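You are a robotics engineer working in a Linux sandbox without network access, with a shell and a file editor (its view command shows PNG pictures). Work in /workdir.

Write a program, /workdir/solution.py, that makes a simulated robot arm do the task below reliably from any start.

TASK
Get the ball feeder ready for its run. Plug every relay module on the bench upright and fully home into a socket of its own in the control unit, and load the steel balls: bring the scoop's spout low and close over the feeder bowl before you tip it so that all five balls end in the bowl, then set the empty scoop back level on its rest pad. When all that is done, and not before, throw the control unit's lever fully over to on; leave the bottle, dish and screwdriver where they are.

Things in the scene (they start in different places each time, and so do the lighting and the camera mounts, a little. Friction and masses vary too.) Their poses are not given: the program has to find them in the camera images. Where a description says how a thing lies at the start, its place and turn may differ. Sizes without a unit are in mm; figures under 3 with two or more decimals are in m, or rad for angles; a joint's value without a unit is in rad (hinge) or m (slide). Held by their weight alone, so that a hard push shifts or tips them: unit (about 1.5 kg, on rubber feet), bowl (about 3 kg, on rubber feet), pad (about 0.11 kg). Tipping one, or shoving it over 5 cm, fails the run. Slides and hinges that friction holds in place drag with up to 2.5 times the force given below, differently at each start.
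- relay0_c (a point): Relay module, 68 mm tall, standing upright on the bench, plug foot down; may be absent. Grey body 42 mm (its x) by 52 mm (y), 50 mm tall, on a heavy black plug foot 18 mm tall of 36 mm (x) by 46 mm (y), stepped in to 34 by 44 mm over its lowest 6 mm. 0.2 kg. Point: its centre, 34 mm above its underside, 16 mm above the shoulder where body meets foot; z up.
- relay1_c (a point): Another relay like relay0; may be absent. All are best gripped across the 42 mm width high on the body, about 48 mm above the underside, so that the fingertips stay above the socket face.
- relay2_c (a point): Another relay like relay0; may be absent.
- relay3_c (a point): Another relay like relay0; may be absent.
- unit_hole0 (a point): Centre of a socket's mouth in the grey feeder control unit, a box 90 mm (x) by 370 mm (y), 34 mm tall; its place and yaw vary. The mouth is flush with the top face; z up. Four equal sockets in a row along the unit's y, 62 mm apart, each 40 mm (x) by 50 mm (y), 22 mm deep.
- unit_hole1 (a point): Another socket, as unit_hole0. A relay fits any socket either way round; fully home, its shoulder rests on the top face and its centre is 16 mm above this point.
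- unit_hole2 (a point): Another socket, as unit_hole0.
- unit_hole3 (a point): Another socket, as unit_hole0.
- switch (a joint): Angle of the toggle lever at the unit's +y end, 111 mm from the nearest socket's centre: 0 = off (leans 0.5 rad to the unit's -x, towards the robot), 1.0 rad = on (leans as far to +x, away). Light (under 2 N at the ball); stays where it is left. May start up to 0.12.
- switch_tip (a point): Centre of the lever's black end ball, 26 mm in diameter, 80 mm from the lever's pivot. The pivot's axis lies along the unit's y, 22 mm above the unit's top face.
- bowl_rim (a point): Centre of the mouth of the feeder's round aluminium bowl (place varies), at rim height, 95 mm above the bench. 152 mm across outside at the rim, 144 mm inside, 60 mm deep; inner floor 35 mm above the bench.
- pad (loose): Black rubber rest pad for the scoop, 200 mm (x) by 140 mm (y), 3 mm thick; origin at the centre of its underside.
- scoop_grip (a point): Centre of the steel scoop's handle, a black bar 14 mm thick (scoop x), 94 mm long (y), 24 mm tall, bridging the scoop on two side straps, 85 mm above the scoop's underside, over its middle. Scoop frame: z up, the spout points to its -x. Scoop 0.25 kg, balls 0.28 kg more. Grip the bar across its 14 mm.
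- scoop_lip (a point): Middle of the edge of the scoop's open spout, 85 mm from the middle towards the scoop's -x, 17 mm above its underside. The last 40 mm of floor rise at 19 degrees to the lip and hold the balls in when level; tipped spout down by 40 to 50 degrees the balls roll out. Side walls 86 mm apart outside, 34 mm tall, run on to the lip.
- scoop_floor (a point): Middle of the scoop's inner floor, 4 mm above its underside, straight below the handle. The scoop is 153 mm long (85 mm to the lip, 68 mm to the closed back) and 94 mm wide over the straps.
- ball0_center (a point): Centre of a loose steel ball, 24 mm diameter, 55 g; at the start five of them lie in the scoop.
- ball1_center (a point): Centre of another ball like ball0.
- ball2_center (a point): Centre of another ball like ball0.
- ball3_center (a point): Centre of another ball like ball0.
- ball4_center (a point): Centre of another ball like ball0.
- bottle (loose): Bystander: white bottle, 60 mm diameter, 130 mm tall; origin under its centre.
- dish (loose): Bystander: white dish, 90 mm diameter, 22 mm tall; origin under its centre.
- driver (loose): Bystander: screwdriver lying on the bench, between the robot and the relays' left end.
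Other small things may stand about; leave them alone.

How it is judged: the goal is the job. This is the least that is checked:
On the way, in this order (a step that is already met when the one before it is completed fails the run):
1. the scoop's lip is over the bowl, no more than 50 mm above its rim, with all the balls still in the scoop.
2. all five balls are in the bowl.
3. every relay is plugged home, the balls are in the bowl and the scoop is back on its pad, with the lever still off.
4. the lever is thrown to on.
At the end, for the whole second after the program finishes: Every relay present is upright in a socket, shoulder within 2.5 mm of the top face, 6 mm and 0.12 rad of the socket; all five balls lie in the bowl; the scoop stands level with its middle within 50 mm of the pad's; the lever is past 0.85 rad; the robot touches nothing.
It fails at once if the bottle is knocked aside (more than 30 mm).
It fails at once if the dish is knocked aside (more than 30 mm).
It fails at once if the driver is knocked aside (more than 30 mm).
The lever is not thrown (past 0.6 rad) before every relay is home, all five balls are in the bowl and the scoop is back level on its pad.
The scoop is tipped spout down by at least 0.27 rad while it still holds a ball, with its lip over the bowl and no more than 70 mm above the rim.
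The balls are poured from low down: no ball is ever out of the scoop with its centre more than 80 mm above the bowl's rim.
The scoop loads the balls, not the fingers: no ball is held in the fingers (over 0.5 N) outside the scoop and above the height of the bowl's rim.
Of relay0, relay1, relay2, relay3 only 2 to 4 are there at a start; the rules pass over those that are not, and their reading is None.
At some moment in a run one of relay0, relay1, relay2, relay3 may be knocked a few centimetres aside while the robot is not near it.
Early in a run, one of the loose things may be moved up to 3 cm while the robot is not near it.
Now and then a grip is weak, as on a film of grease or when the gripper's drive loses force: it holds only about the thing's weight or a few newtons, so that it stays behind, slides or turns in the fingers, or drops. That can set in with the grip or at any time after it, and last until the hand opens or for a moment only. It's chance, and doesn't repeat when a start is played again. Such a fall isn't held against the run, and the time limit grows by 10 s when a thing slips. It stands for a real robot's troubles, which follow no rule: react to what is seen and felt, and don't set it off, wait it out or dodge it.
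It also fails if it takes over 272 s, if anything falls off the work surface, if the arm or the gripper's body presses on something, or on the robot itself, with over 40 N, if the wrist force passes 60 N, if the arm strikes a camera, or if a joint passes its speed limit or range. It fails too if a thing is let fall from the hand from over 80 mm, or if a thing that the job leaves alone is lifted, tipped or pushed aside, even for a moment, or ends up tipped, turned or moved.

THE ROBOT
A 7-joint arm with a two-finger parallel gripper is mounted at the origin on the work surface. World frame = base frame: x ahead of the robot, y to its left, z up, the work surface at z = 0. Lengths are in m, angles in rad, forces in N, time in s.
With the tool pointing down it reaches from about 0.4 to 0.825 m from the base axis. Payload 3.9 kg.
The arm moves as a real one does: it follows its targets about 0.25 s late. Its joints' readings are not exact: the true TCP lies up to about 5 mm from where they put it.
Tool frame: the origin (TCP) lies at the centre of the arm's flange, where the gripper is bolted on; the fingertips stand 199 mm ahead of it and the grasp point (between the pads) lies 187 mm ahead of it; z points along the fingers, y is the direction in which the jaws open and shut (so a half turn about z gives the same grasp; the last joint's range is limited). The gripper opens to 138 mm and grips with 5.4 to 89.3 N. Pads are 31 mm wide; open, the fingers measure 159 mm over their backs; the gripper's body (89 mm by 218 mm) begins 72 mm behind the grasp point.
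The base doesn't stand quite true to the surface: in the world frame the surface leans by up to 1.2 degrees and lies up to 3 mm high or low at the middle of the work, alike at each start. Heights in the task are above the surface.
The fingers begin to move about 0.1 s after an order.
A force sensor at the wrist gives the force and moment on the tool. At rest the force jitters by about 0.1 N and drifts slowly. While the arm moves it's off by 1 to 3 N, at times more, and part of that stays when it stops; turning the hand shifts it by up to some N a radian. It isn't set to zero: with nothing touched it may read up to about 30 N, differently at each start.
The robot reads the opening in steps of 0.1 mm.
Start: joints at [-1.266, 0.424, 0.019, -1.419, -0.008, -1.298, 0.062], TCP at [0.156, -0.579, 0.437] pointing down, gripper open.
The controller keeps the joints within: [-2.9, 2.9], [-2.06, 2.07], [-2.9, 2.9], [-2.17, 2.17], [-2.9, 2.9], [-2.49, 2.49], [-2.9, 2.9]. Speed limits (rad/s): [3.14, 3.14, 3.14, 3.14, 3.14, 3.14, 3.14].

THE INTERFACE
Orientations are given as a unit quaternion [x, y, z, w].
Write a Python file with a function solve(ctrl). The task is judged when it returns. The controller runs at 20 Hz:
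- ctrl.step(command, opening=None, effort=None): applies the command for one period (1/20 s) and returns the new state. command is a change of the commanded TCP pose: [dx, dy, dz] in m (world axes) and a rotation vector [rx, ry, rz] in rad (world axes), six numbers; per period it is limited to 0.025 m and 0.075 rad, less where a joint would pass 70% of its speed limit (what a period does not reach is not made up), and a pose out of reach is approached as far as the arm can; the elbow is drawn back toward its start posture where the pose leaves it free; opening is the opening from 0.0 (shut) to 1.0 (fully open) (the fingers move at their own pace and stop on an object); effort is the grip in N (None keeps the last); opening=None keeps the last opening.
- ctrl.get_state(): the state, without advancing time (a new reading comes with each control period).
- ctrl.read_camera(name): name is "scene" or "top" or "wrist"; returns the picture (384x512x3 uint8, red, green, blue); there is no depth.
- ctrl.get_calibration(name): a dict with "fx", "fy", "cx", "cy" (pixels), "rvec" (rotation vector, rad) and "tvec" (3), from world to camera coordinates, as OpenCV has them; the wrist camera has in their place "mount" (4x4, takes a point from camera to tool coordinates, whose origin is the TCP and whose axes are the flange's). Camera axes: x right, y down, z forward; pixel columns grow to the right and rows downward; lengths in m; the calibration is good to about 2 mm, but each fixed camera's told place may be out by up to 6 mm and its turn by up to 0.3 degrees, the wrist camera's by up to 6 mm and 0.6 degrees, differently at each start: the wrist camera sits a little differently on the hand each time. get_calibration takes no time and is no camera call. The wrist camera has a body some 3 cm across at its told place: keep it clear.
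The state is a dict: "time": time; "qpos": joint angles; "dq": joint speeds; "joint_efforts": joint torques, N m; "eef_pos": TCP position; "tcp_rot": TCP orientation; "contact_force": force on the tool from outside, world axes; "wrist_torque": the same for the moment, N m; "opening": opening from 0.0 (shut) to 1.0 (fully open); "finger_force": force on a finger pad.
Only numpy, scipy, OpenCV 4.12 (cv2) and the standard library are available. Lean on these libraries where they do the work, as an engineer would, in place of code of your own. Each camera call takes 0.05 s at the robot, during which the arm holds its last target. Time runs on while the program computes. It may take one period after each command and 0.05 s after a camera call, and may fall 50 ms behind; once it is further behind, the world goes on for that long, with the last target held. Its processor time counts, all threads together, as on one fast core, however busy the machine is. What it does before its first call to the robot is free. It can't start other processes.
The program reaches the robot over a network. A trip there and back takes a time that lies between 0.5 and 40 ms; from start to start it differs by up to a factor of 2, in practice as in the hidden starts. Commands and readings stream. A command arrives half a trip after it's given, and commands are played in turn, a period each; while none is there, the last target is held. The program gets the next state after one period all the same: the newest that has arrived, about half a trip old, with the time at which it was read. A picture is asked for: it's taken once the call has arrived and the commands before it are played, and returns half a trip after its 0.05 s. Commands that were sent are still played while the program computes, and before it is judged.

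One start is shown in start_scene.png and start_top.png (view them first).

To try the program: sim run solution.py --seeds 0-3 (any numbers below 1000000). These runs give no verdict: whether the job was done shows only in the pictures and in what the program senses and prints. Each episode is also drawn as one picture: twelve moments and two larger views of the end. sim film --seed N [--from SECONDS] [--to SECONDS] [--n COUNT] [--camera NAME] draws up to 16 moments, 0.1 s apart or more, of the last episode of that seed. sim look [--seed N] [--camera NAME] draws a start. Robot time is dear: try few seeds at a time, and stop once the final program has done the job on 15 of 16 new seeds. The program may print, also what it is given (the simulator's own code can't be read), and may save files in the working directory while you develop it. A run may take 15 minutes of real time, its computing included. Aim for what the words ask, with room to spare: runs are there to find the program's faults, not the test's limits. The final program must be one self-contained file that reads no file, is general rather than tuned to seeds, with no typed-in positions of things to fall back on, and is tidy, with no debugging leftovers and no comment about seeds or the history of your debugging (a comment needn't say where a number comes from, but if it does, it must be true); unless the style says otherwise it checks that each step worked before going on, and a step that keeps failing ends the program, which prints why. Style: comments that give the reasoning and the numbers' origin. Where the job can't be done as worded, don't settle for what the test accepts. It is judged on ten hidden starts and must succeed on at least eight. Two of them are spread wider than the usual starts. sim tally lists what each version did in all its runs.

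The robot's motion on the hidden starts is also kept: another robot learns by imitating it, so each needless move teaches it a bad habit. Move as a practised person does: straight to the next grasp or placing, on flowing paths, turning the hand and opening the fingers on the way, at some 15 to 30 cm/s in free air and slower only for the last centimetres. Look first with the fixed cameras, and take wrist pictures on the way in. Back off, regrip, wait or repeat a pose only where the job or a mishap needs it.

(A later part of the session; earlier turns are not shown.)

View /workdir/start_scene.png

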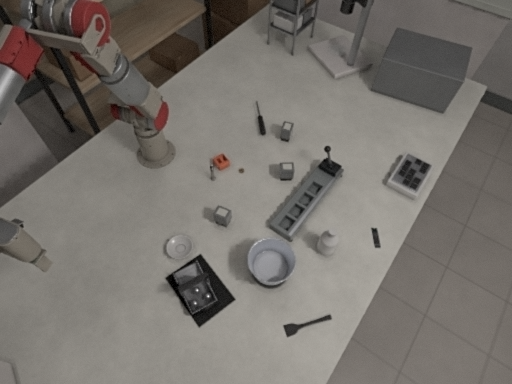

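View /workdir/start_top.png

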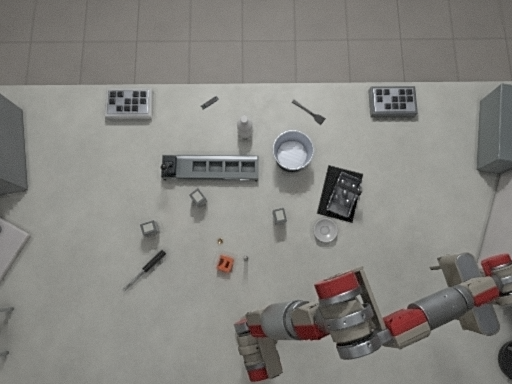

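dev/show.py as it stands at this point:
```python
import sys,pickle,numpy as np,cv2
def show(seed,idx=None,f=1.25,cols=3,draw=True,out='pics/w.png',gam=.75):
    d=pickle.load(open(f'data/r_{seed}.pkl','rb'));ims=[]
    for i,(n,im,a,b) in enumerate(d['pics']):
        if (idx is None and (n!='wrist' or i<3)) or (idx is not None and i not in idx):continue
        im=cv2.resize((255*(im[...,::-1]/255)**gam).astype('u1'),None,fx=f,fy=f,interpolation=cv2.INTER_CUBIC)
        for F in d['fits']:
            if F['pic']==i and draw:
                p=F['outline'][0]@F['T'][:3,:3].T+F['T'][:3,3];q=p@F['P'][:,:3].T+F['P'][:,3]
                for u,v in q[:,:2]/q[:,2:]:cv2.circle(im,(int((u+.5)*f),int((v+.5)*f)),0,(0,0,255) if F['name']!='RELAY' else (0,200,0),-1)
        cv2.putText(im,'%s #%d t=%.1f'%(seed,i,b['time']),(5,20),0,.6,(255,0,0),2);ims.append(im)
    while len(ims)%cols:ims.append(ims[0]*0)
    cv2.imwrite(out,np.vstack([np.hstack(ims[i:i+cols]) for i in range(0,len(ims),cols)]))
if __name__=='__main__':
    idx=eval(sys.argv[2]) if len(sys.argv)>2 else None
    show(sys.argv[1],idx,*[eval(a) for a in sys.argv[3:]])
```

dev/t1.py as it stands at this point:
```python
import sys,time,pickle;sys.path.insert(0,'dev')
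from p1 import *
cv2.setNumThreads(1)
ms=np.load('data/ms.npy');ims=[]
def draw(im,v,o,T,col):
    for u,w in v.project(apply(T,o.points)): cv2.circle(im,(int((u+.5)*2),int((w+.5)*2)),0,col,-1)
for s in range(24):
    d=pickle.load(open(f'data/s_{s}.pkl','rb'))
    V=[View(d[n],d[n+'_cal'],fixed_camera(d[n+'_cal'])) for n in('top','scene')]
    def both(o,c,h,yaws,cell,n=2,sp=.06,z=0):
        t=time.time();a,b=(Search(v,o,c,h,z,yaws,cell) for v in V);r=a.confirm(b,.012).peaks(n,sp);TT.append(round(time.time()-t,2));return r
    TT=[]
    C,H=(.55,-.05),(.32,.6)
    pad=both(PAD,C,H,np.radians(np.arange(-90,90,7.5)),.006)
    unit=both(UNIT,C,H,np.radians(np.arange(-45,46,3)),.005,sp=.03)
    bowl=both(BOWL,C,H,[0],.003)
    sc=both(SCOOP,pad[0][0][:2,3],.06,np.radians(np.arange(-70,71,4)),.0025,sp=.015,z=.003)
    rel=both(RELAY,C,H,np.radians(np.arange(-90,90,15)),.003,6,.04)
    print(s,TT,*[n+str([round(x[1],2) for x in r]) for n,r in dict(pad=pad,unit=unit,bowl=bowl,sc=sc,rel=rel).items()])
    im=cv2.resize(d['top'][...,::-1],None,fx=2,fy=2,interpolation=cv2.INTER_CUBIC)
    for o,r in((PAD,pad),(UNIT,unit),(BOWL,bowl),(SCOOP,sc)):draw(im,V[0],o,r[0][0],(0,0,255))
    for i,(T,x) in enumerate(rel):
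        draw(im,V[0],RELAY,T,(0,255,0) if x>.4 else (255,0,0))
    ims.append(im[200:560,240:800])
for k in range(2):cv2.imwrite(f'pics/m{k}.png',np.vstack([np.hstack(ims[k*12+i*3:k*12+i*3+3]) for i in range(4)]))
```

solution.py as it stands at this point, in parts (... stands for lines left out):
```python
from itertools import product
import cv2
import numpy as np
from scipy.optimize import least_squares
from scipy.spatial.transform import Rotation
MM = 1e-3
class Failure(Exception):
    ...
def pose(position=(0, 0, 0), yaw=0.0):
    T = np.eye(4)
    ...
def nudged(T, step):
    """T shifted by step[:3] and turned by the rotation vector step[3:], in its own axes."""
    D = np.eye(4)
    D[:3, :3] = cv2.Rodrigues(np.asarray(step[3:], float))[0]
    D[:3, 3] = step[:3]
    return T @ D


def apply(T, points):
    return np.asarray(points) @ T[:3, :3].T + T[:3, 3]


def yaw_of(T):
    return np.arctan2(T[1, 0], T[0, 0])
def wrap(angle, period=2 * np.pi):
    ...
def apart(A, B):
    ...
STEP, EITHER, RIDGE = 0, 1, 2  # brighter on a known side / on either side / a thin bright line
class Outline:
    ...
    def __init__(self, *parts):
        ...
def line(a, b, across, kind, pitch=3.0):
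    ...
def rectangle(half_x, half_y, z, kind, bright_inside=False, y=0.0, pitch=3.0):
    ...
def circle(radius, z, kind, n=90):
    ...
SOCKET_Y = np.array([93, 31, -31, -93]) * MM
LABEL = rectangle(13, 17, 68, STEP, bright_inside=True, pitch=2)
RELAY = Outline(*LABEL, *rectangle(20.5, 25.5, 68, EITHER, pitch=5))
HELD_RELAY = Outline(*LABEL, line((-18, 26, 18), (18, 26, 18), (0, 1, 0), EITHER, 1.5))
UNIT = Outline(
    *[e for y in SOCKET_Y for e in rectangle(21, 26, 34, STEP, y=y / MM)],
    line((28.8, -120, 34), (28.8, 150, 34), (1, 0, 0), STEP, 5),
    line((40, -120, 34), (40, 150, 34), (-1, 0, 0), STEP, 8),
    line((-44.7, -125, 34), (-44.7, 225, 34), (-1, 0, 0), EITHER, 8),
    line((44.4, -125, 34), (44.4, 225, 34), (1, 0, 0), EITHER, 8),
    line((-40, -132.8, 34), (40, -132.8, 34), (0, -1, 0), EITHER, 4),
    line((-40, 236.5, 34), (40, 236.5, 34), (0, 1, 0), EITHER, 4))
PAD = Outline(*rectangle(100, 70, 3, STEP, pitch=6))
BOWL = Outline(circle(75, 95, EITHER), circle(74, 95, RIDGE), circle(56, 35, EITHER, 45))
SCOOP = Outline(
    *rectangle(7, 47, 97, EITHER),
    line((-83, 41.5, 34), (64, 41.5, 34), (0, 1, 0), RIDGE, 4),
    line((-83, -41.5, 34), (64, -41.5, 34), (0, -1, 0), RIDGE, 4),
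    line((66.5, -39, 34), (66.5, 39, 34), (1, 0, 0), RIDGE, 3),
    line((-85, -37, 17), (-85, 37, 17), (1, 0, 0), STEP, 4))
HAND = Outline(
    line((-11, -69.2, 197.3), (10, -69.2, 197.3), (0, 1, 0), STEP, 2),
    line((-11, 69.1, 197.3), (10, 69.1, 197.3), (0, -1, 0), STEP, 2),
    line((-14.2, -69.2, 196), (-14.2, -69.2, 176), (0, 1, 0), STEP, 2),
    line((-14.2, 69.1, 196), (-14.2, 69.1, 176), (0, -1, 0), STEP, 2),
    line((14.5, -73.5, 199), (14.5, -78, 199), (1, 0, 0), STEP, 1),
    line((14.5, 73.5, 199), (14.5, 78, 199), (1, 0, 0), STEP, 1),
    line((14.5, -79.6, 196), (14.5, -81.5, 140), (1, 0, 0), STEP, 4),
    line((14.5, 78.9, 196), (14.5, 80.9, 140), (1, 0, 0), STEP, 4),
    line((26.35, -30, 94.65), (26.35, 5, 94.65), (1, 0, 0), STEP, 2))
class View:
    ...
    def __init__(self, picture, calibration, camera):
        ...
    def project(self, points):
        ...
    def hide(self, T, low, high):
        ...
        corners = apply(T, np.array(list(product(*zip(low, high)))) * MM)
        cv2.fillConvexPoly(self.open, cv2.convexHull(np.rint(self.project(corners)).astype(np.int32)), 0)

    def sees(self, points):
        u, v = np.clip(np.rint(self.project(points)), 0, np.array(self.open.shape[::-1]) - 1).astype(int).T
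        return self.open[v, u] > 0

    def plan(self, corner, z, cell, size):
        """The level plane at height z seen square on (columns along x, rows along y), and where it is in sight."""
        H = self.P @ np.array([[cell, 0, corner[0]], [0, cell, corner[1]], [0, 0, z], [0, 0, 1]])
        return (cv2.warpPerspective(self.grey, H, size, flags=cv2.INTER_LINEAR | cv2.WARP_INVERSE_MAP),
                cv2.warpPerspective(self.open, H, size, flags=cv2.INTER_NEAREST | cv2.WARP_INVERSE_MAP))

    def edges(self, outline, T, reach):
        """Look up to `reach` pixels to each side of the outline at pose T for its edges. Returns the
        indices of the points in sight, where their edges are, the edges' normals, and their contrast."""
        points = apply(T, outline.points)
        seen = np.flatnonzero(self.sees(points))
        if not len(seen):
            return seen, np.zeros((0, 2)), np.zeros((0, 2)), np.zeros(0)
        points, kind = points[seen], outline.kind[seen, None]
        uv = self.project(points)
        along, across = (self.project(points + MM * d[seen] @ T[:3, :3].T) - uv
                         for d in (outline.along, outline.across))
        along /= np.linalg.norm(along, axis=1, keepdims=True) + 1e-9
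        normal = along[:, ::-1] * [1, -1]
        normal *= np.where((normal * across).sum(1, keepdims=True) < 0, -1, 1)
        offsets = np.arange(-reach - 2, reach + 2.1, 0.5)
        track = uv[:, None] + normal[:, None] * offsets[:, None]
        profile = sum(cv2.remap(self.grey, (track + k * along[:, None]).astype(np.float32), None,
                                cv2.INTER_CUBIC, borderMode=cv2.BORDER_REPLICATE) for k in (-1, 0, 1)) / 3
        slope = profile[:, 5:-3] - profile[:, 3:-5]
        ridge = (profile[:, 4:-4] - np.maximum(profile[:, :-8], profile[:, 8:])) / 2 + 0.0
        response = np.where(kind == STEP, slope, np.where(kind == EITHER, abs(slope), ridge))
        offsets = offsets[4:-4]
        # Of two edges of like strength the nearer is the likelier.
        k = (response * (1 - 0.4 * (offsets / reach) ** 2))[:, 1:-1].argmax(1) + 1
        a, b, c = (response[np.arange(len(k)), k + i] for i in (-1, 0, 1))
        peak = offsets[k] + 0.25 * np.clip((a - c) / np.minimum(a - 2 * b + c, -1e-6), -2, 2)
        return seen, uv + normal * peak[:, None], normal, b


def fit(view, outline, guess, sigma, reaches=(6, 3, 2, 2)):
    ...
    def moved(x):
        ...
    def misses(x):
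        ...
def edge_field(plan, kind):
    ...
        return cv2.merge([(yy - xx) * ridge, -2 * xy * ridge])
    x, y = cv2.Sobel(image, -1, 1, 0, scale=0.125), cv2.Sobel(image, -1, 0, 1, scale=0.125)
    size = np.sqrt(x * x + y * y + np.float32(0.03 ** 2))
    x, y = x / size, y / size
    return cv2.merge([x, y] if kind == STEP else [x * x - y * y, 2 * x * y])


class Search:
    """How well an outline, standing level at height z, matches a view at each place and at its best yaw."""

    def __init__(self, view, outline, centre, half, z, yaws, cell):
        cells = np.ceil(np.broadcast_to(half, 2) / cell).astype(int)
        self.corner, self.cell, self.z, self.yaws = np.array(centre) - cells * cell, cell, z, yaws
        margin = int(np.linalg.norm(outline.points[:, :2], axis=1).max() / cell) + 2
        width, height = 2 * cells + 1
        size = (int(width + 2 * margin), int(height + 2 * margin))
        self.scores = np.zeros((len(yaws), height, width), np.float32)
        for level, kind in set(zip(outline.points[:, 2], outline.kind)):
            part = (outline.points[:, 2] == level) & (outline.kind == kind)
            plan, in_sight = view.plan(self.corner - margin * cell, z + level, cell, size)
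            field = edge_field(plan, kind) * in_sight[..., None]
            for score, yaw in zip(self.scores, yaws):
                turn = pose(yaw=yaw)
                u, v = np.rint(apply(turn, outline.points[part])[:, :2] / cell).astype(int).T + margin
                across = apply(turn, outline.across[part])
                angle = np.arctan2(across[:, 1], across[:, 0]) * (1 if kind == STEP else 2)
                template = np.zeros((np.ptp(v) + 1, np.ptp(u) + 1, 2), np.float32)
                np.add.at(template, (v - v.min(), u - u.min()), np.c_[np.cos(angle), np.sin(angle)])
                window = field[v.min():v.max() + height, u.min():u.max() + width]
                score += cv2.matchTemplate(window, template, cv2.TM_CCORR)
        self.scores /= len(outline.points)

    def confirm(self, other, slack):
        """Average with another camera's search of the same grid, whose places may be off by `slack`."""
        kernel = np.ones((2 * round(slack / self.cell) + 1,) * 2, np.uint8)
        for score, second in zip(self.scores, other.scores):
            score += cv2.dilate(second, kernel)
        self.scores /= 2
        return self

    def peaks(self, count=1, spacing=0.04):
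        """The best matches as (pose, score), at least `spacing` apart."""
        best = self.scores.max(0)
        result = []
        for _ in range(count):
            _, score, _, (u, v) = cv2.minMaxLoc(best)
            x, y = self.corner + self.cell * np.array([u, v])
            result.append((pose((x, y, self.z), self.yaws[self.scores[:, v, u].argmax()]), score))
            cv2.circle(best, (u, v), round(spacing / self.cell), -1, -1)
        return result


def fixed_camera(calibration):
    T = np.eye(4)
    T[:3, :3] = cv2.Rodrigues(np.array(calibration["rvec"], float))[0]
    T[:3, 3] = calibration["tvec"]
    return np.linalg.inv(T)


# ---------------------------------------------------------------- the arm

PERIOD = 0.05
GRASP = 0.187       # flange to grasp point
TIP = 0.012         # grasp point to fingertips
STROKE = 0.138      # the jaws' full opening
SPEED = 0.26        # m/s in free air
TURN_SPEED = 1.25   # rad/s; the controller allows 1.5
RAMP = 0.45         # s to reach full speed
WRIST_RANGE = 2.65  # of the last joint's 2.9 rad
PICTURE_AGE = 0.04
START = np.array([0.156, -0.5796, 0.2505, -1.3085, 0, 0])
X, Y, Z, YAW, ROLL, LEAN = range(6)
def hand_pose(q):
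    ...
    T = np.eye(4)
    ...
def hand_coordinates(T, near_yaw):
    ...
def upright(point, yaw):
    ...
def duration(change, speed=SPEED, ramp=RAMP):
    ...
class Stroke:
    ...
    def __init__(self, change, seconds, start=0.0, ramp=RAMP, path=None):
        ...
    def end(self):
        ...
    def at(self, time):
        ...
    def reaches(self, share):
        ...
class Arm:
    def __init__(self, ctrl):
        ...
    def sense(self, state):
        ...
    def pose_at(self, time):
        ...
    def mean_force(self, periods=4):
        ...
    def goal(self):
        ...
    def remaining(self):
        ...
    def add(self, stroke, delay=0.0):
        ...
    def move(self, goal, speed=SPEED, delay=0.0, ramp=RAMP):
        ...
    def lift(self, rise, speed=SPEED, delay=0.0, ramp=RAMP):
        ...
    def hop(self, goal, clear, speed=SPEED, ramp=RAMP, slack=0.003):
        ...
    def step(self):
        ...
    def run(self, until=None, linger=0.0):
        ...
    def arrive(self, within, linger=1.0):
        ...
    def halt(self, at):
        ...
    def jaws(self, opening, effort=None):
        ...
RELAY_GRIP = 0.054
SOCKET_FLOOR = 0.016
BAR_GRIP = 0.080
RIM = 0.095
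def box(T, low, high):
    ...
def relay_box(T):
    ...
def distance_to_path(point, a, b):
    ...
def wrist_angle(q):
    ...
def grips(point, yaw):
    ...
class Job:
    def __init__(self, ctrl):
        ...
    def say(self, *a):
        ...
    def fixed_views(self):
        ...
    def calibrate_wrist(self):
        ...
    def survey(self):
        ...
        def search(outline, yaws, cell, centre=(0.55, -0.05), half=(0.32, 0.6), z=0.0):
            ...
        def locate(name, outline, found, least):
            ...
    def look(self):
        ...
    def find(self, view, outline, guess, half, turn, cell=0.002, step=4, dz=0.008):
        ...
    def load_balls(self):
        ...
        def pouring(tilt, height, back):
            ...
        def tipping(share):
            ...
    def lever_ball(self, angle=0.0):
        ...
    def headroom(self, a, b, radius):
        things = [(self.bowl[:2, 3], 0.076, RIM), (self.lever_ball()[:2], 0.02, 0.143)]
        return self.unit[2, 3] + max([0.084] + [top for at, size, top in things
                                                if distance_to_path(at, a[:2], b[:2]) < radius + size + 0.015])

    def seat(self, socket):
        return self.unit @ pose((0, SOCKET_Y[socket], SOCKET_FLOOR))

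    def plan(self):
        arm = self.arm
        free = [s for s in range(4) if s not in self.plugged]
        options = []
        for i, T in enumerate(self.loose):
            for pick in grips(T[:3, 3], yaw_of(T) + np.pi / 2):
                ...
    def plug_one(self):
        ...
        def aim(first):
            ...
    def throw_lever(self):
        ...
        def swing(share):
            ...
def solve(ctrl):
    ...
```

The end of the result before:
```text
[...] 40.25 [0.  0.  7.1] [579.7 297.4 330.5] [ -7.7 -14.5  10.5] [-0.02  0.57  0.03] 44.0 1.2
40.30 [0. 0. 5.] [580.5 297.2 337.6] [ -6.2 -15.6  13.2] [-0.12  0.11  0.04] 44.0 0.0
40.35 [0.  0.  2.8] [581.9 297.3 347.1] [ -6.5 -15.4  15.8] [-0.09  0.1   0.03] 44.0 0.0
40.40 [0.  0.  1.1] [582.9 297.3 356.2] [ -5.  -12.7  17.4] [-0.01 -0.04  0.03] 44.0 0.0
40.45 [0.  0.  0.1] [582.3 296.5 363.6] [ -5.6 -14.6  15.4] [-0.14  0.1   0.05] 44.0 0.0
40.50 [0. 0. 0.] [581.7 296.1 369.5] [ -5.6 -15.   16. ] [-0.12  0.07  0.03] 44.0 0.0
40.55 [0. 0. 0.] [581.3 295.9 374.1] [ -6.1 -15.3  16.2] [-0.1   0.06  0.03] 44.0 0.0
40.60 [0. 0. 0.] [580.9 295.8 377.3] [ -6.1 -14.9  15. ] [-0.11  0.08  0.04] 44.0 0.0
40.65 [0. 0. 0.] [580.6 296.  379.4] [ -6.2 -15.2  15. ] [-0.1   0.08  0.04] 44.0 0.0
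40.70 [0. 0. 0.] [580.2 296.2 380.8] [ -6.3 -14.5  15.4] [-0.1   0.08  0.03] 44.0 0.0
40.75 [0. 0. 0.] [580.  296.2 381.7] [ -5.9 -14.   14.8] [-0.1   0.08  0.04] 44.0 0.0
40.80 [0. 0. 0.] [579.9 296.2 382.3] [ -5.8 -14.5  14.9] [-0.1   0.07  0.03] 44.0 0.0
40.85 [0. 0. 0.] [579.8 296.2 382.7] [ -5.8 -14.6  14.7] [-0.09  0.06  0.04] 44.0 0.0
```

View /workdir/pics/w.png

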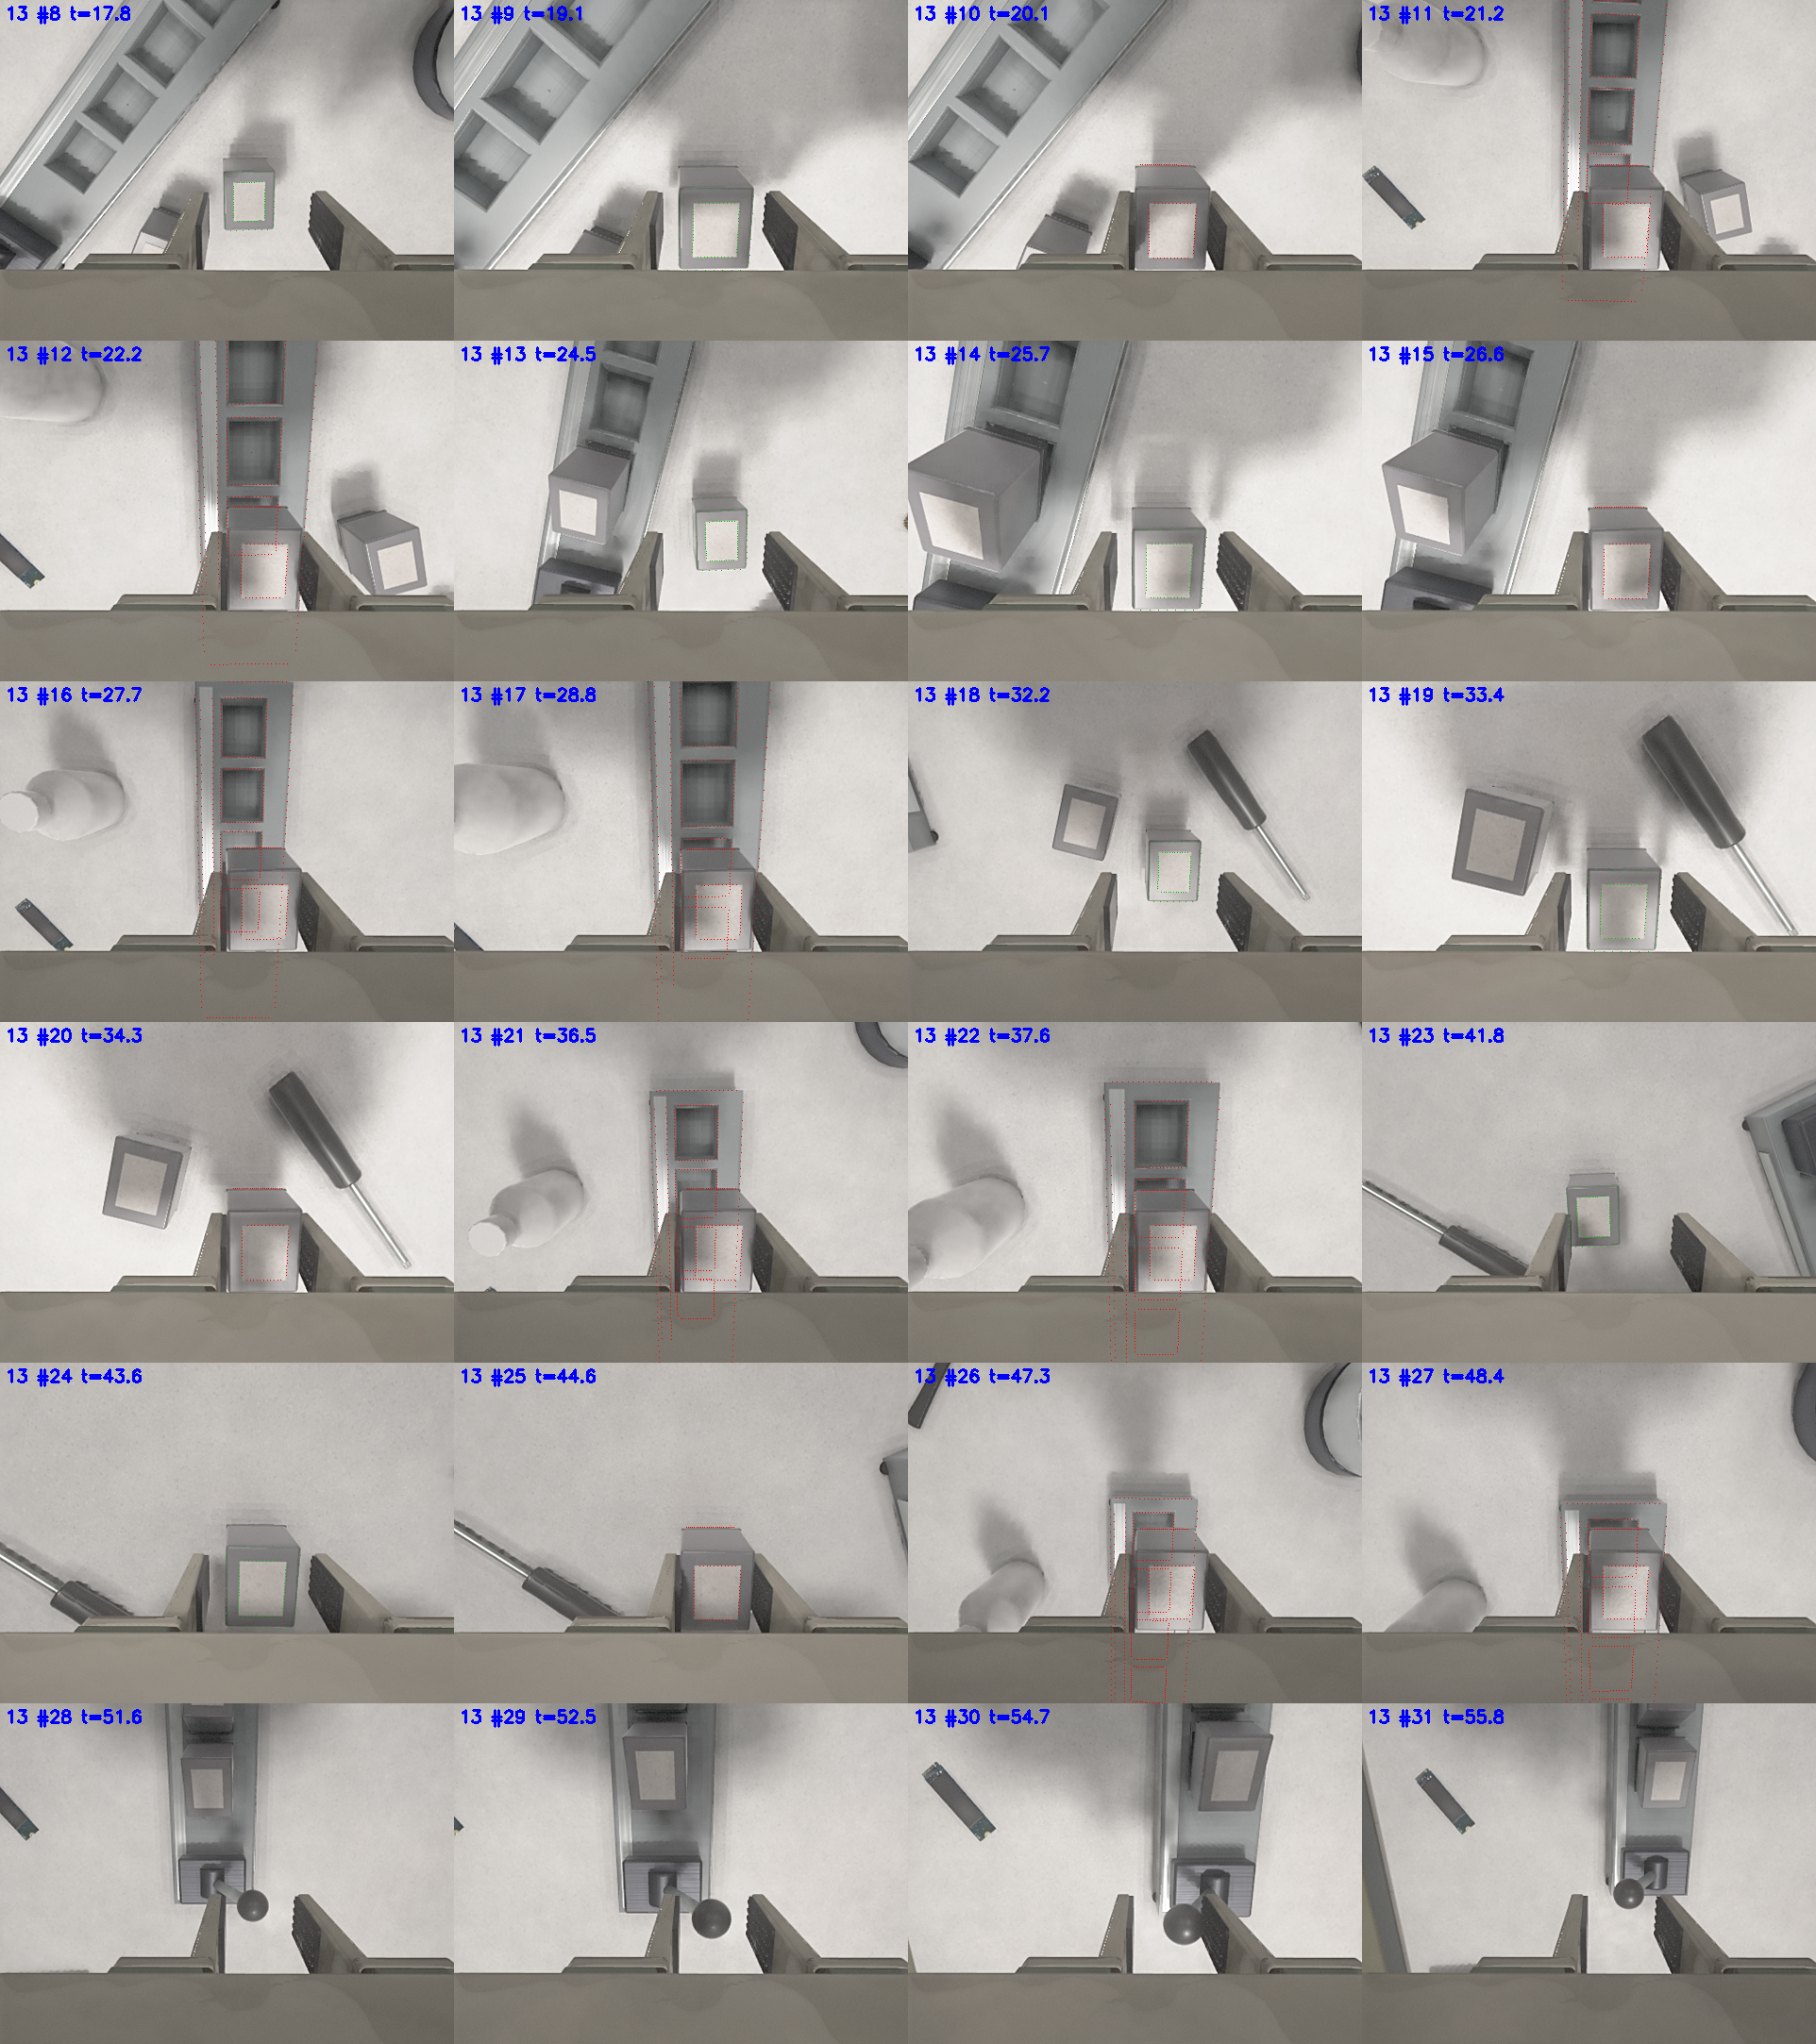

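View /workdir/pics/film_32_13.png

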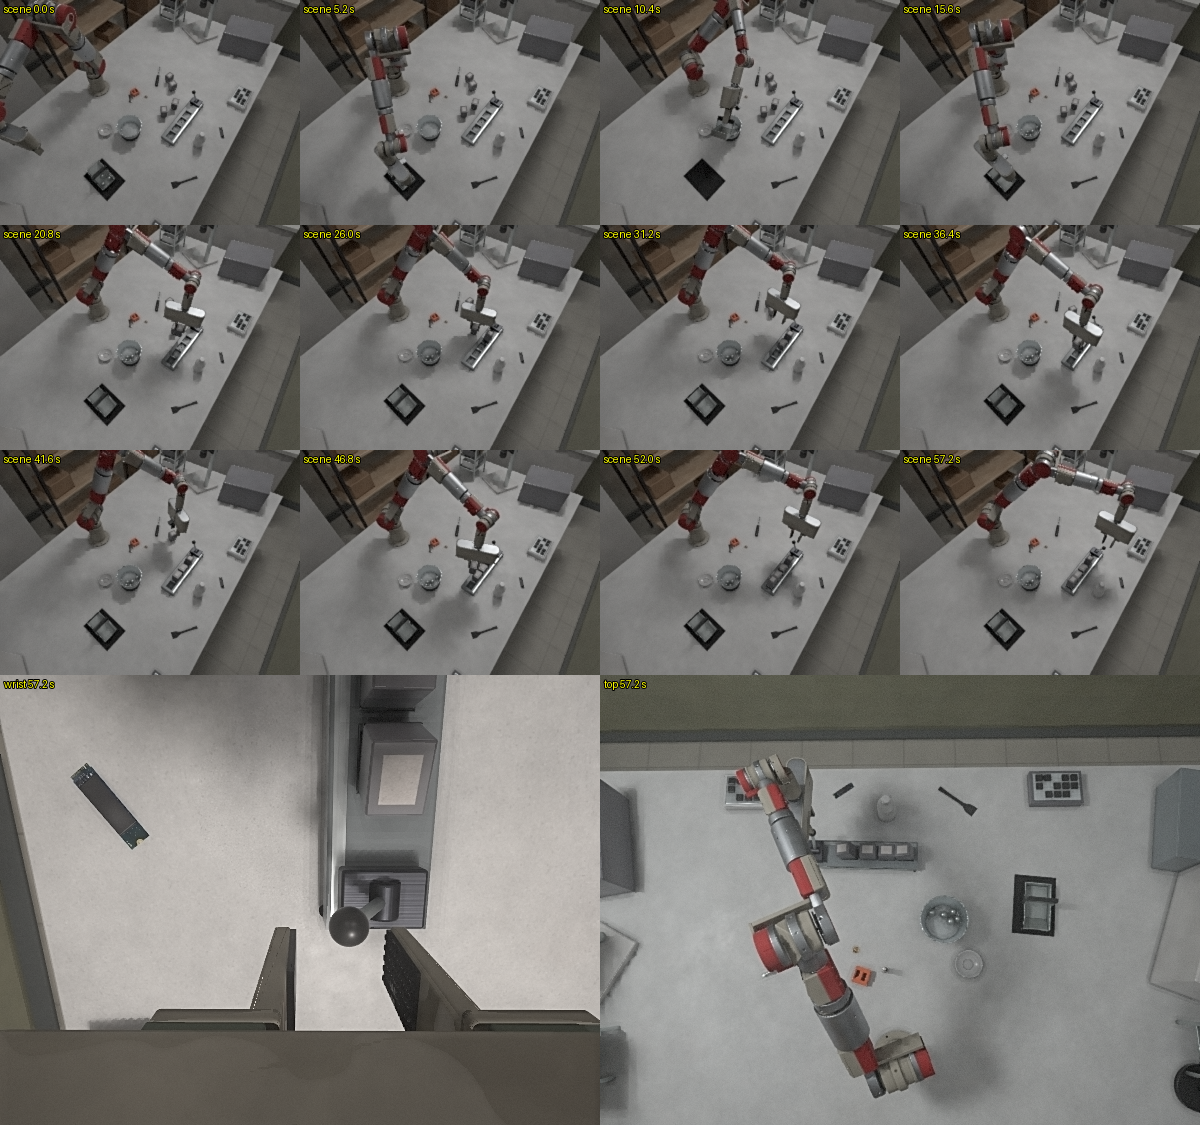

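```bash
cd /workdir; cat > dev/a.py <<'E'
import pickle,numpy as np
np.set_printoptions(suppress=True,linewidth=200,precision=1)
A=[];B=[]
for s in (0,13,19):
    d=pickle.load(open(f'data/r_{s}.pkl','rb'));S=[l[3] for l in d['log']];t=np.array([x['time'] for x in S]);P=np.array([x['eef_pos'] for x in S]);F=np.array([x['contact_force'] for x in S])
    V=np.gradient(P,t,axis=0);f=np.linalg.norm(F-np.median(F,0),axis=1);print(s,[(round(t[i],1),round(f[i])) for i in range(1,len(f)-1) if f[i]>12 and f[i]>=f[i-1] and f[i]>=f[i+1]])
    fs=[x for x in d['fits'] if x['hand'] is not None]
    def v(x):
        tt=d['pics'][x['pic']][3]['time']-.04;return np.array([np.interp(tt,t,V[:,k]) for k in range(3)])
    for name in('RELAY','UNIT','SCOOP'):
        g=[x for x in fs if x['name']==name]
        for a,b in zip(g[::2],g[1::2]):
            e=(a['T'][:3,3]-b['T'][:3,3])*1e3;dv=(v(a)-v(b))*1e3;print(name,e,dv,'gap %.3f'%(d['pics'][a['pic']][3]['time']-d['pics'][a['pic']][2]['time']));A+=list(dv[:2]);B+=list(e[:2])
A,B=np.array(A),np.array(B);k=A@B/(A@A);print(k,B.std(),(B-k*A).std())
E
python3 dev/a.py; python3 dev/show.py 19 "[5,6,7,8,9,10]" 1.1
```

View /workdir/pics/w.png

```text
0 [(np.float64(40.0), 17)]
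RELAY [-1.1  0.6 -0.6] [-1.1 50.   3.6] gap 0.083
RELAY [-1.2  0.8  1.3] [-44.3  51.8  -0.8] gap 0.083
RELAY [-0.1 -0.5 -0.4] [ 11.5 -15.  -44.7] gap 0.075
UNIT [-0.1  0.4 -0.3] [18.8 28.6 25.9] gap 0.075
UNIT [-0.6  0.2 -1. ] [ 56.2 -11.2  20.3] gap 0.075
UNIT [-0.3  0.   1.7] [32.9 -9.2 10.1] gap 0.083
SCOOP [1.  0.3 0.4] [ 99.2  41.9 -91.1] gap 0.075
13 [(np.float64(14.3), 24), (np.float64(14.5), 28), (np.float64(23.2), 17), (np.float64(29.9), 17), (np.float64(38.7), 18), (np.float64(49.4), 18)]
RELAY [-0.1  1.2 -0.7] [ 12.5  54.5 -21.2] gap 0.083
RELAY [-0.8  0.6 -0.5] [-60.6   2.6  -2.6] gap 0.083
RELAY [-0.9  1.3 -2.3] [-36.7  26.    4.5] gap 0.075
RELAY [-0.3 -0.3  0.4] [-21.8  14.8  -5.7] gap 0.083
UNIT [ 0.1  0.9 -0.3] [61.8 25.8 24.5] gap 0.083
UNIT [0.4 2.2 0.6] [ 48.5 -34.8  18.3] gap 0.083
UNIT [-0.1  1.5  1.4] [38.9 -5.9 13. ] gap 0.075
UNIT [0.3 1.  0.9] [ 16.2 -52.5  24.6] gap 0.083
SCOOP [ 0.3  0.9 -0.2] [ 117.7   43.1 -101.6] gap 0.075
19 [(np.float64(19.3), 48)]
RELAY [-0.4 -1.7 -2.6] [-19.6  83.4  -1. ] gap 0.075
RELAY [ 0.1 -0.2 -0.3] [  4.1  -9.3 -43.1] gap 0.075
UNIT [0.4 0.1 0.2] [58.9  5.6 23.1] gap 0.083
UNIT [-0.  -1.8 -1.5] [ -4.1   4.5 -38.8] gap 0.083
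SCOOP [ 1.5  1.  -2.5] [  99.4   51.3 -105.7] gap 0.075
0.005267695408289387 0.8341521952868913 0.8132099426889121
```

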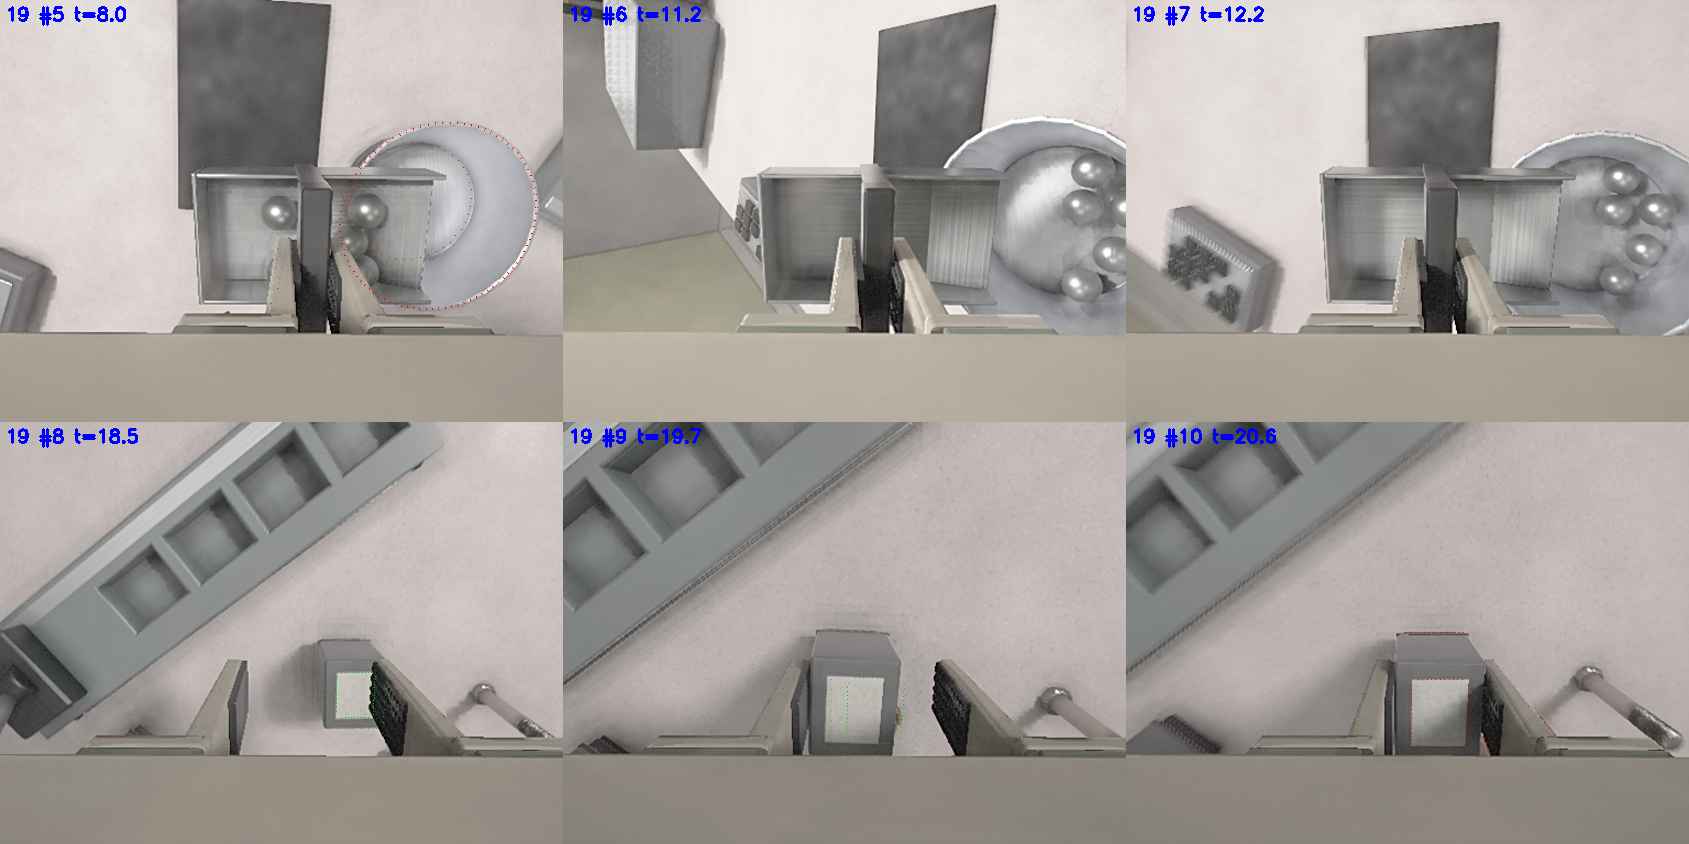

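```bash
cd /workdir; python3 - <<'E'
p='dev/p1.py';s=open(p).read()
a=s.index('    def plan(self');b=s.index('    def edges(')
s=s[:a]+'''    def plan(self, frame, cell, size):
        """The frame's xy plane seen square on (columns along x, rows along y), and where it is in sight."""
        H = (self.P @ frame)[:, [0, 1, 3]] * [cell, cell, 1]
        return (cv2.warpPerspective(self.grey, H, size, flags=cv2.INTER_LINEAR | cv2.WARP_INVERSE_MAP),
                cv2.warpPerspective(self.open, H, size, flags=cv2.INTER_NEAREST | cv2.WARP_INVERSE_MAP))

    def facing(self, point):
        """A frame at this point whose z looks at the camera: in its xy plane a ball's outline is a circle."""
        return tilted(pose(point), self.eye - point)

'''+s[b:]
a=s.index('class Search');b=s.index('def fixed_camera')
s=s[:a]+'''class Search:
    """How well an outline that stands on a frame's xy plane matches a view, at each of the given yaws and
    at each place up to `half` from the frame's origin. 1 is a clear edge at every point."""

    def __init__(self, view, outline, frame, half, yaws, cell):
        cells = np.ceil(np.broadcast_to(half, 2) / cell).astype(int)
        self.corner, self.cell, self.yaws = frame @ pose(np.r_[-cells * cell, 0]), cell, yaws
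        margin = int(np.linalg.norm(outline.points[:, :2], axis=1).max() / cell) + 2
        width, height = 2 * cells + 1
        size = (int(width + 2 * margin), int(height + 2 * margin))
        self.scores = np.zeros((len(yaws), height, width), np.float32)
        for level, kind in set(zip(outline.points[:, 2], outline.kind)):
            part = (outline.points[:, 2] == level) & (outline.kind == kind)
            plan, in_sight = view.plan(self.corner @ pose((-margin * cell, -margin * cell, level)), cell, size)
            field = edge_field(plan, kind) * in_sight[..., None]
            for score, yaw in zip(self.scores, yaws):
                turn = pose(yaw=yaw)
                u, v = np.rint(apply(turn, outline.points[part])[:, :2] / cell).astype(int).T + margin
                across = apply(turn, outline.across[part])
                angle = np.arctan2(across[:, 1], across[:, 0]) * (1 if kind == STEP else 2)
                template = np.zeros((np.ptp(v) + 1, np.ptp(u) + 1, 2), np.float32)
                np.add.at(template, (v - v.min(), u - u.min()), np.c_[np.cos(angle), np.sin(angle)])
                window = field[v.min():v.max() + height, u.min():u.max() + width]
                score += cv2.matchTemplate(window, template, cv2.TM_CCORR)
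        self.scores /= len(outline.points)

    def confirm(self, other, slack):
        """Average with another camera's search of the same grid, whose places may be off by `slack`."""
        kernel = np.ones((2 * round(slack / self.cell) + 1,) * 2, np.uint8)
        for score, second in zip(self.scores, other.scores):
            score += cv2.dilate(second, kernel)
        self.scores /= 2
        return self

    def peaks(self, count=1, spacing=0.04):
        """The best matches as (pose, score), at least `spacing` apart."""
        best = self.scores.max(0)
        result = []
        for _ in range(count):
            _, score, _, (u, v) = cv2.minMaxLoc(best)
            yaw = self.yaws[self.scores[:, v, u].argmax()]
            result.append((self.corner @ pose((u * self.cell, v * self.cell, 0), yaw), score))
            cv2.circle(best, (u, v), round(spacing / self.cell), -1, -1)
        return result


def fan(half, step):
    """Angles from -half to half, given in degrees."""
    return np.radians(np.arange(-half, half + 1e-6, step))


'''+s[b:]
s=s.replace('''def apply(T''','''def tilted(T, up):
    """T turned the shortest way until its z points along `up`."""
    T = T.copy()
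    T[:3, :3] = Rotation.align_vectors([up], [T[:3, 2]])[0].as_matrix() @ T[:3, :3]
    return T


def apply(T''')
s=s.replace('''SCOOP = Outline(''','''BALL = Outline(circle(12, 0, EITHER, 48))
KNOB = Outline(circle(13, 0, STEP, 48))
SCOOP = Outline(''')
s=s.replace('/ 2 + 0.0','/ 2')
open(p,'w').write(s)
E
cat dev/p1.py dev/p2.py dev/p3.py > solution.py
cat > dev/lib.py <<'E'
import sys,pickle,time;sys.path.insert(0,'.')
from solution import *
np.set_printoptions(suppress=True,linewidth=200,precision=2);cv2.setNumThreads(1)
def load(s): return pickle.load(open(f'data/r_{s}.pkl','rb'))
def wview(d,i):
    c=d['cal']['wrist'];f=[x for x in d['fits'] if x['hand'] is not None][0];K=np.array([[c['fx'],0,c['cx']],[0,c['fy'],c['cy']],[0,0,1]])
    cam=np.linalg.inv(np.vstack([np.linalg.inv(K)@f['P'],[0,0,0,1]]));mount=np.linalg.inv(f['hand'])@cam
    _,im,a,b=d['pics'][i]
    def H(s):
        T=np.eye(4);T[:3,:3]=Rotation.from_quat(s['tcp_rot']).as_matrix();T[:3,3]=s['eef_pos'];return T
    qa=hand_coordinates(H(a),0);qb=hand_coordinates(H(b),qa[3]);hand=hand_pose(qb+(qa-qb)*.045/(b['time']-a['time']))
    v=View(im,c,hand@mount);v.hand=hand;half=b['opening']*69
    v.hide(hand,(-60,-130,50),(27.5,130,96))
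    for s in(-1,1):v.hide(hand,(-16,s*(half-1),95),(16,s*(half+13),200));v.hide(hand,(-22,s*half,95),(22,s*(half+55),117))
    return v
E
cat > dev/a.py <<'E'
from lib import *
for s in (0,13,19):
    d=load(s);bowl=[x for x in d['fits'] if x['name']=='BOWL'][-1]['T'];sc=[x for x in d['fits'] if x['name']=='SCOOP'][-1];held=np.linalg.inv(sc['hand'])@sc['T']
    for i in (3,4,5,6,7):
        v=wview(d,i);S=sc['T'] if i<5 else v.hand@held
        print(s,i,'scoop',np.array([x[1] for x in Search(v,BALL,v.facing(apply(S,[-.005,0,.016])),.065,[0],.001).peaks(7,.019)]),end=' ')
        if i>5:print('bowl',np.array([x[1] for x in Search(v,BALL,v.facing(apply(bowl,[0,0,.047])),.055,[0],.001).peaks(7,.019)]),end='')
        print()
    U=[x for x in d['fits'] if x['name']=='UNIT'][-1]['T'];n=len(d['pics'])
    for i in range(n-4,n):
        v=wview(d,i);U2,sup=fit(v,UNIT,U,[.003,.003,.002,0,0,.01]);a=0 if i<n-2 else 1
        p=apply(U2,[.08*np.sin(a-.5),.204,.056+.08*np.cos(a-.5)]);T,score=Search(v,KNOB,v.facing(p),.02,[0],.001).peaks()[0];T,s2=fit(v,KNOB,T,[.002,.002,.005,0,0,0],(3,2))
        print('knob',(apply(U2,[0,.204,0])-apply(U,[0,.204,0]))*1e3,round(sup,2),round(score,2),round(s2,2),apply(np.linalg.inv(U2),T[:3,3])*1e3)
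mn=[]
for s in range(24):
    d=pickle.load(open(f'data/s_{s}.pkl','rb'));V=[View(d[n],d[n+'_cal'],fixed_camera(d[n+'_cal'])) for n in('top','scene')]
    def se(o,y,c):
        a,b=(Search(v,o,pose((.55,-.05,0)),(.32,.6),y,c) for v in V);return a.confirm(b,.012)
    pad=se(PAD,fan(90,7.5),.006).peaks()[0][0];unit=se(UNIT,fan(45,3),.005).peaks()[0][0];b=se(BOWL,[0],.003).peaks(2,.06);R=[]
    for T,score in se(RELAY,fan(90,15)[1:],.003).peaks(14):
        if (abs(apply(np.linalg.inv(pad),T[:3,3])[:2])<[.12,.09]).all() or (abs(apply(np.linalg.inv(unit),T[:3,3])[:2]-[0,.052])<[.055,.195]).all() or apart(T,b[0][0])<.09 or np.hypot(*T[:2,3])>.83:continue
        T2,sup=fit(V[0],RELAY,T,[.003,.003,0,0,0,.15],(1.5,1.5));R.append((T2,score,sup))
    G=[r[0] for r in R if r[1]>.6]
    print(s,np.array([x[1] for x in b]),[(round(r[1],2),round(float(r[2]),2)) for r in R[:len(G)+1]],R[len(G)][0][:2,3] if len(R)>len(G) else '',round(min(apart(a,c) for a in G for c in G if a is not c),3))
E
python3 dev/a.py
```

```text
0 3 scoop [0.71 0.67 0.49 0.45 0.4  0.4  0.39] 
0 4 scoop [0.49 0.48 0.45 0.38 0.37 0.35 0.33] 
0 5 scoop [0.55 0.45 0.38 0.35 0.31 0.29 0.27] 
0 6 scoop [0.48 0.47 0.32 0.28 0.27 0.27 0.26] bowl [0.67 0.54 0.45 0.37 0.35 0.29 0.27]
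0 7 scoop [0.46 0.39 0.35 0.34 0.28 0.26 0.25] bowl [0.55 0.52 0.51 0.49 0.45 0.36 0.36]
knob [-3.45 -0.32 -3.77] 0.78 0.83 0.98 [-34.51 199.36 117.77]
knob [-2.13 -0.57 -4.5 ] 0.7 0.92 1.0 [-35.55 199.68 121.65]
knob [-0.06 -0.05 -0.4 ] 0.8 0.6 0.88 [ 37.09 199.48 118.86]
knob [-0.79 -0.26 -0.4 ] 0.84 0.68 0.93 [ 37.17 198.35 113.86]
13 3 scoop [0.6  0.51 0.48 0.42 0.38 0.36 0.36] 
13 4 scoop [0.57 0.41 0.39 0.39 0.39 0.34 0.33] 
13 5 scoop [0.56 0.46 0.43 0.41 0.39 0.34 0.31] 
13 6 scoop [0.42 0.37 0.35 0.33 0.32 0.32 0.31] bowl [0.85 0.6  0.56 0.33 0.28 0.27 0.26]
13 7 scoop [0.47 0.39 0.33 0.31 0.29 0.29 0.29] bowl [0.64 0.58 0.32 0.31 0.31 0.27 0.24]
knob [-0.93  2.78  0.3 ] 0.57 0.98 1.0 [-37.33 203.7  121.91]
knob [-0.96  2.52  0.99] 0.59 0.99 1.0 [-37.01 202.77 123.19]
knob [-1.25  0.31  1.63] 0.62 0.72 0.94 [ 36.43 204.81 122.14]
knob [-1.62  2.55  1.22] 0.59 0.96 1.0 [ 36.09 203.48 119.24]
19 3 scoop [0.53 0.48 0.48 0.46 0.39 0.35 0.33] 
19 4 scoop [0.58 0.45 0.42 0.38 0.36 0.36 0.34] 
19 5 scoop [0.76 0.53 0.39 0.37 0.37 0.36 0.35] 
19 6 scoop [0.45 0.34 0.33 0.32 0.29 0.29 0.26] bowl [0.6  0.59 0.51 0.49 0.46 0.32 0.26]
19 7 scoop [0.53 0.42 0.37 0.3  0.3  0.29 0.29] bowl [0.72 0.67 0.57 0.51 0.51 0.39 0.33]
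knob [-1.35  1.83 -2.37] 0.81 0.96 0.96 [-33.87 198.32 118.69]
knob [-1.99  1.16  0.49] 0.71 0.88 0.96 [-33.41 199.3  120.17]
knob [-0.73  1.1   1.48] 0.95 0.78 1.0 [ 36.99 200.35 120.56]
knob [-1.34  1.46  1.2 ] 0.94 0.8 1.0 [ 37.15 199.49 118.07]
0 [0.49 0.24] [(0.77, 0.82), (0.75, 0.93), (0.59, 0.88)] [0.42 0.19] 0.481
1 [0.64 0.27] [(0.83, 0.92), (0.81, 0.85), (0.41, 0.48)] [0.28 0.3 ] 0.237
2 [0.54 0.26] [(0.85, 0.86), (0.8, 0.88), (0.79, 0.95), (0.48, 0.46)] [ 0.31 -0.23] 0.088
3 [0.51 0.26] [(0.8, 0.82), (0.8, 0.89), (0.77, 0.86), (0.75, 0.87), (0.51, 0.6)] [ 0.28 -0.21] 0.111
4 [0.5  0.27] [(0.84, 0.95), (0.81, 0.88), (0.75, 0.9), (0.43, 0.67)] [0.75 0.07] 0.141
5 [0.56 0.23] [(0.82, 0.93), (0.74, 0.88), (0.72, 0.81), (0.67, 0.93)]  0.084
6 [0.42 0.2 ] [(0.8, 0.93), (0.75, 0.9), (0.36, 0.54)] [ 0.36 -0.2 ] 0.423
7 [0.52 0.24] [(0.81, 0.87), (0.81, 0.9), (0.78, 0.86)]  0.116
8 [0.39 0.25] [(0.79, 0.95), (0.79, 0.94), (0.47, 0.75)] [0.79 0.02] 0.125
9 [0.55 0.24] [(0.82, 0.83), (0.71, 0.89), (0.44, 0.68)] [0.26 0.1 ] 0.09
10 [0.49 0.22] [(0.77, 0.86), (0.75, 0.83), (0.44, 0.58)] [0.74 0.1 ] 0.155
11 [0.5  0.29] [(0.86, 1.0), (0.8, 0.88), (0.4, 0.57)] [ 0.32 -0.18] 0.352
12 [0.49 0.27] [(0.79, 0.86), (0.78, 0.82), (0.77, 0.86), (0.76, 0.88), (0.42, 0.56)] [ 0.77 -0.02] 0.078
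13 [0.4  0.27] [(0.81, 0.88), (0.8, 0.99), (0.79, 1.0), (0.77, 0.83)]  0.081
14 [0.52 0.25] [(0.79, 0.86), (0.77, 0.89), (0.76, 0.86)]  0.104
15 [0.44 0.24] [(0.84, 0.89), (0.81, 0.85), (0.81, 0.89), (0.81, 0.92)]  0.124
16 [0.54 0.27] [(0.78, 0.83), (0.75, 0.75), (0.41, 0.73)] [ 0.33 -0.18] 0.206
17 [0.56 0.23] [(0.79, 0.87), (0.76, 0.9), (0.75, 0.87)]  0.107
18 [0.4  0.21] [(0.81, 0.86), (0.77, 0.83), (0.76, 0.88), (0.75, 0.87), (0.54, 0.65)] [0.76 0.05] 0.119
19 [0.46 0.26] [(0.77, 0.82), (0.74, 0.88), (0.41, 0.49)] [0.81 0.05] 0.175
20 [0.46 0.22] [(0.84, 1.0), (0.82, 0.96), (0.41, 0.54)] [ 0.75 -0.03] 0.127
21 [0.54 0.24] [(0.85, 0.9), (0.82, 0.87), (0.79, 0.83), (0.42, 0.67)] [ 0.27 -0.2 ] 0.151
22 [0.5  0.26] [(0.85, 0.92), (0.81, 0.86), (0.81, 0.87), (0.81, 0.9), (0.44, 0.68)] [ 0.34 -0.19] 0.094
23 [0.47 0.26] [(0.78, 0.86), (0.77, 0.83), (0.75, 0.81)]  0.131
```

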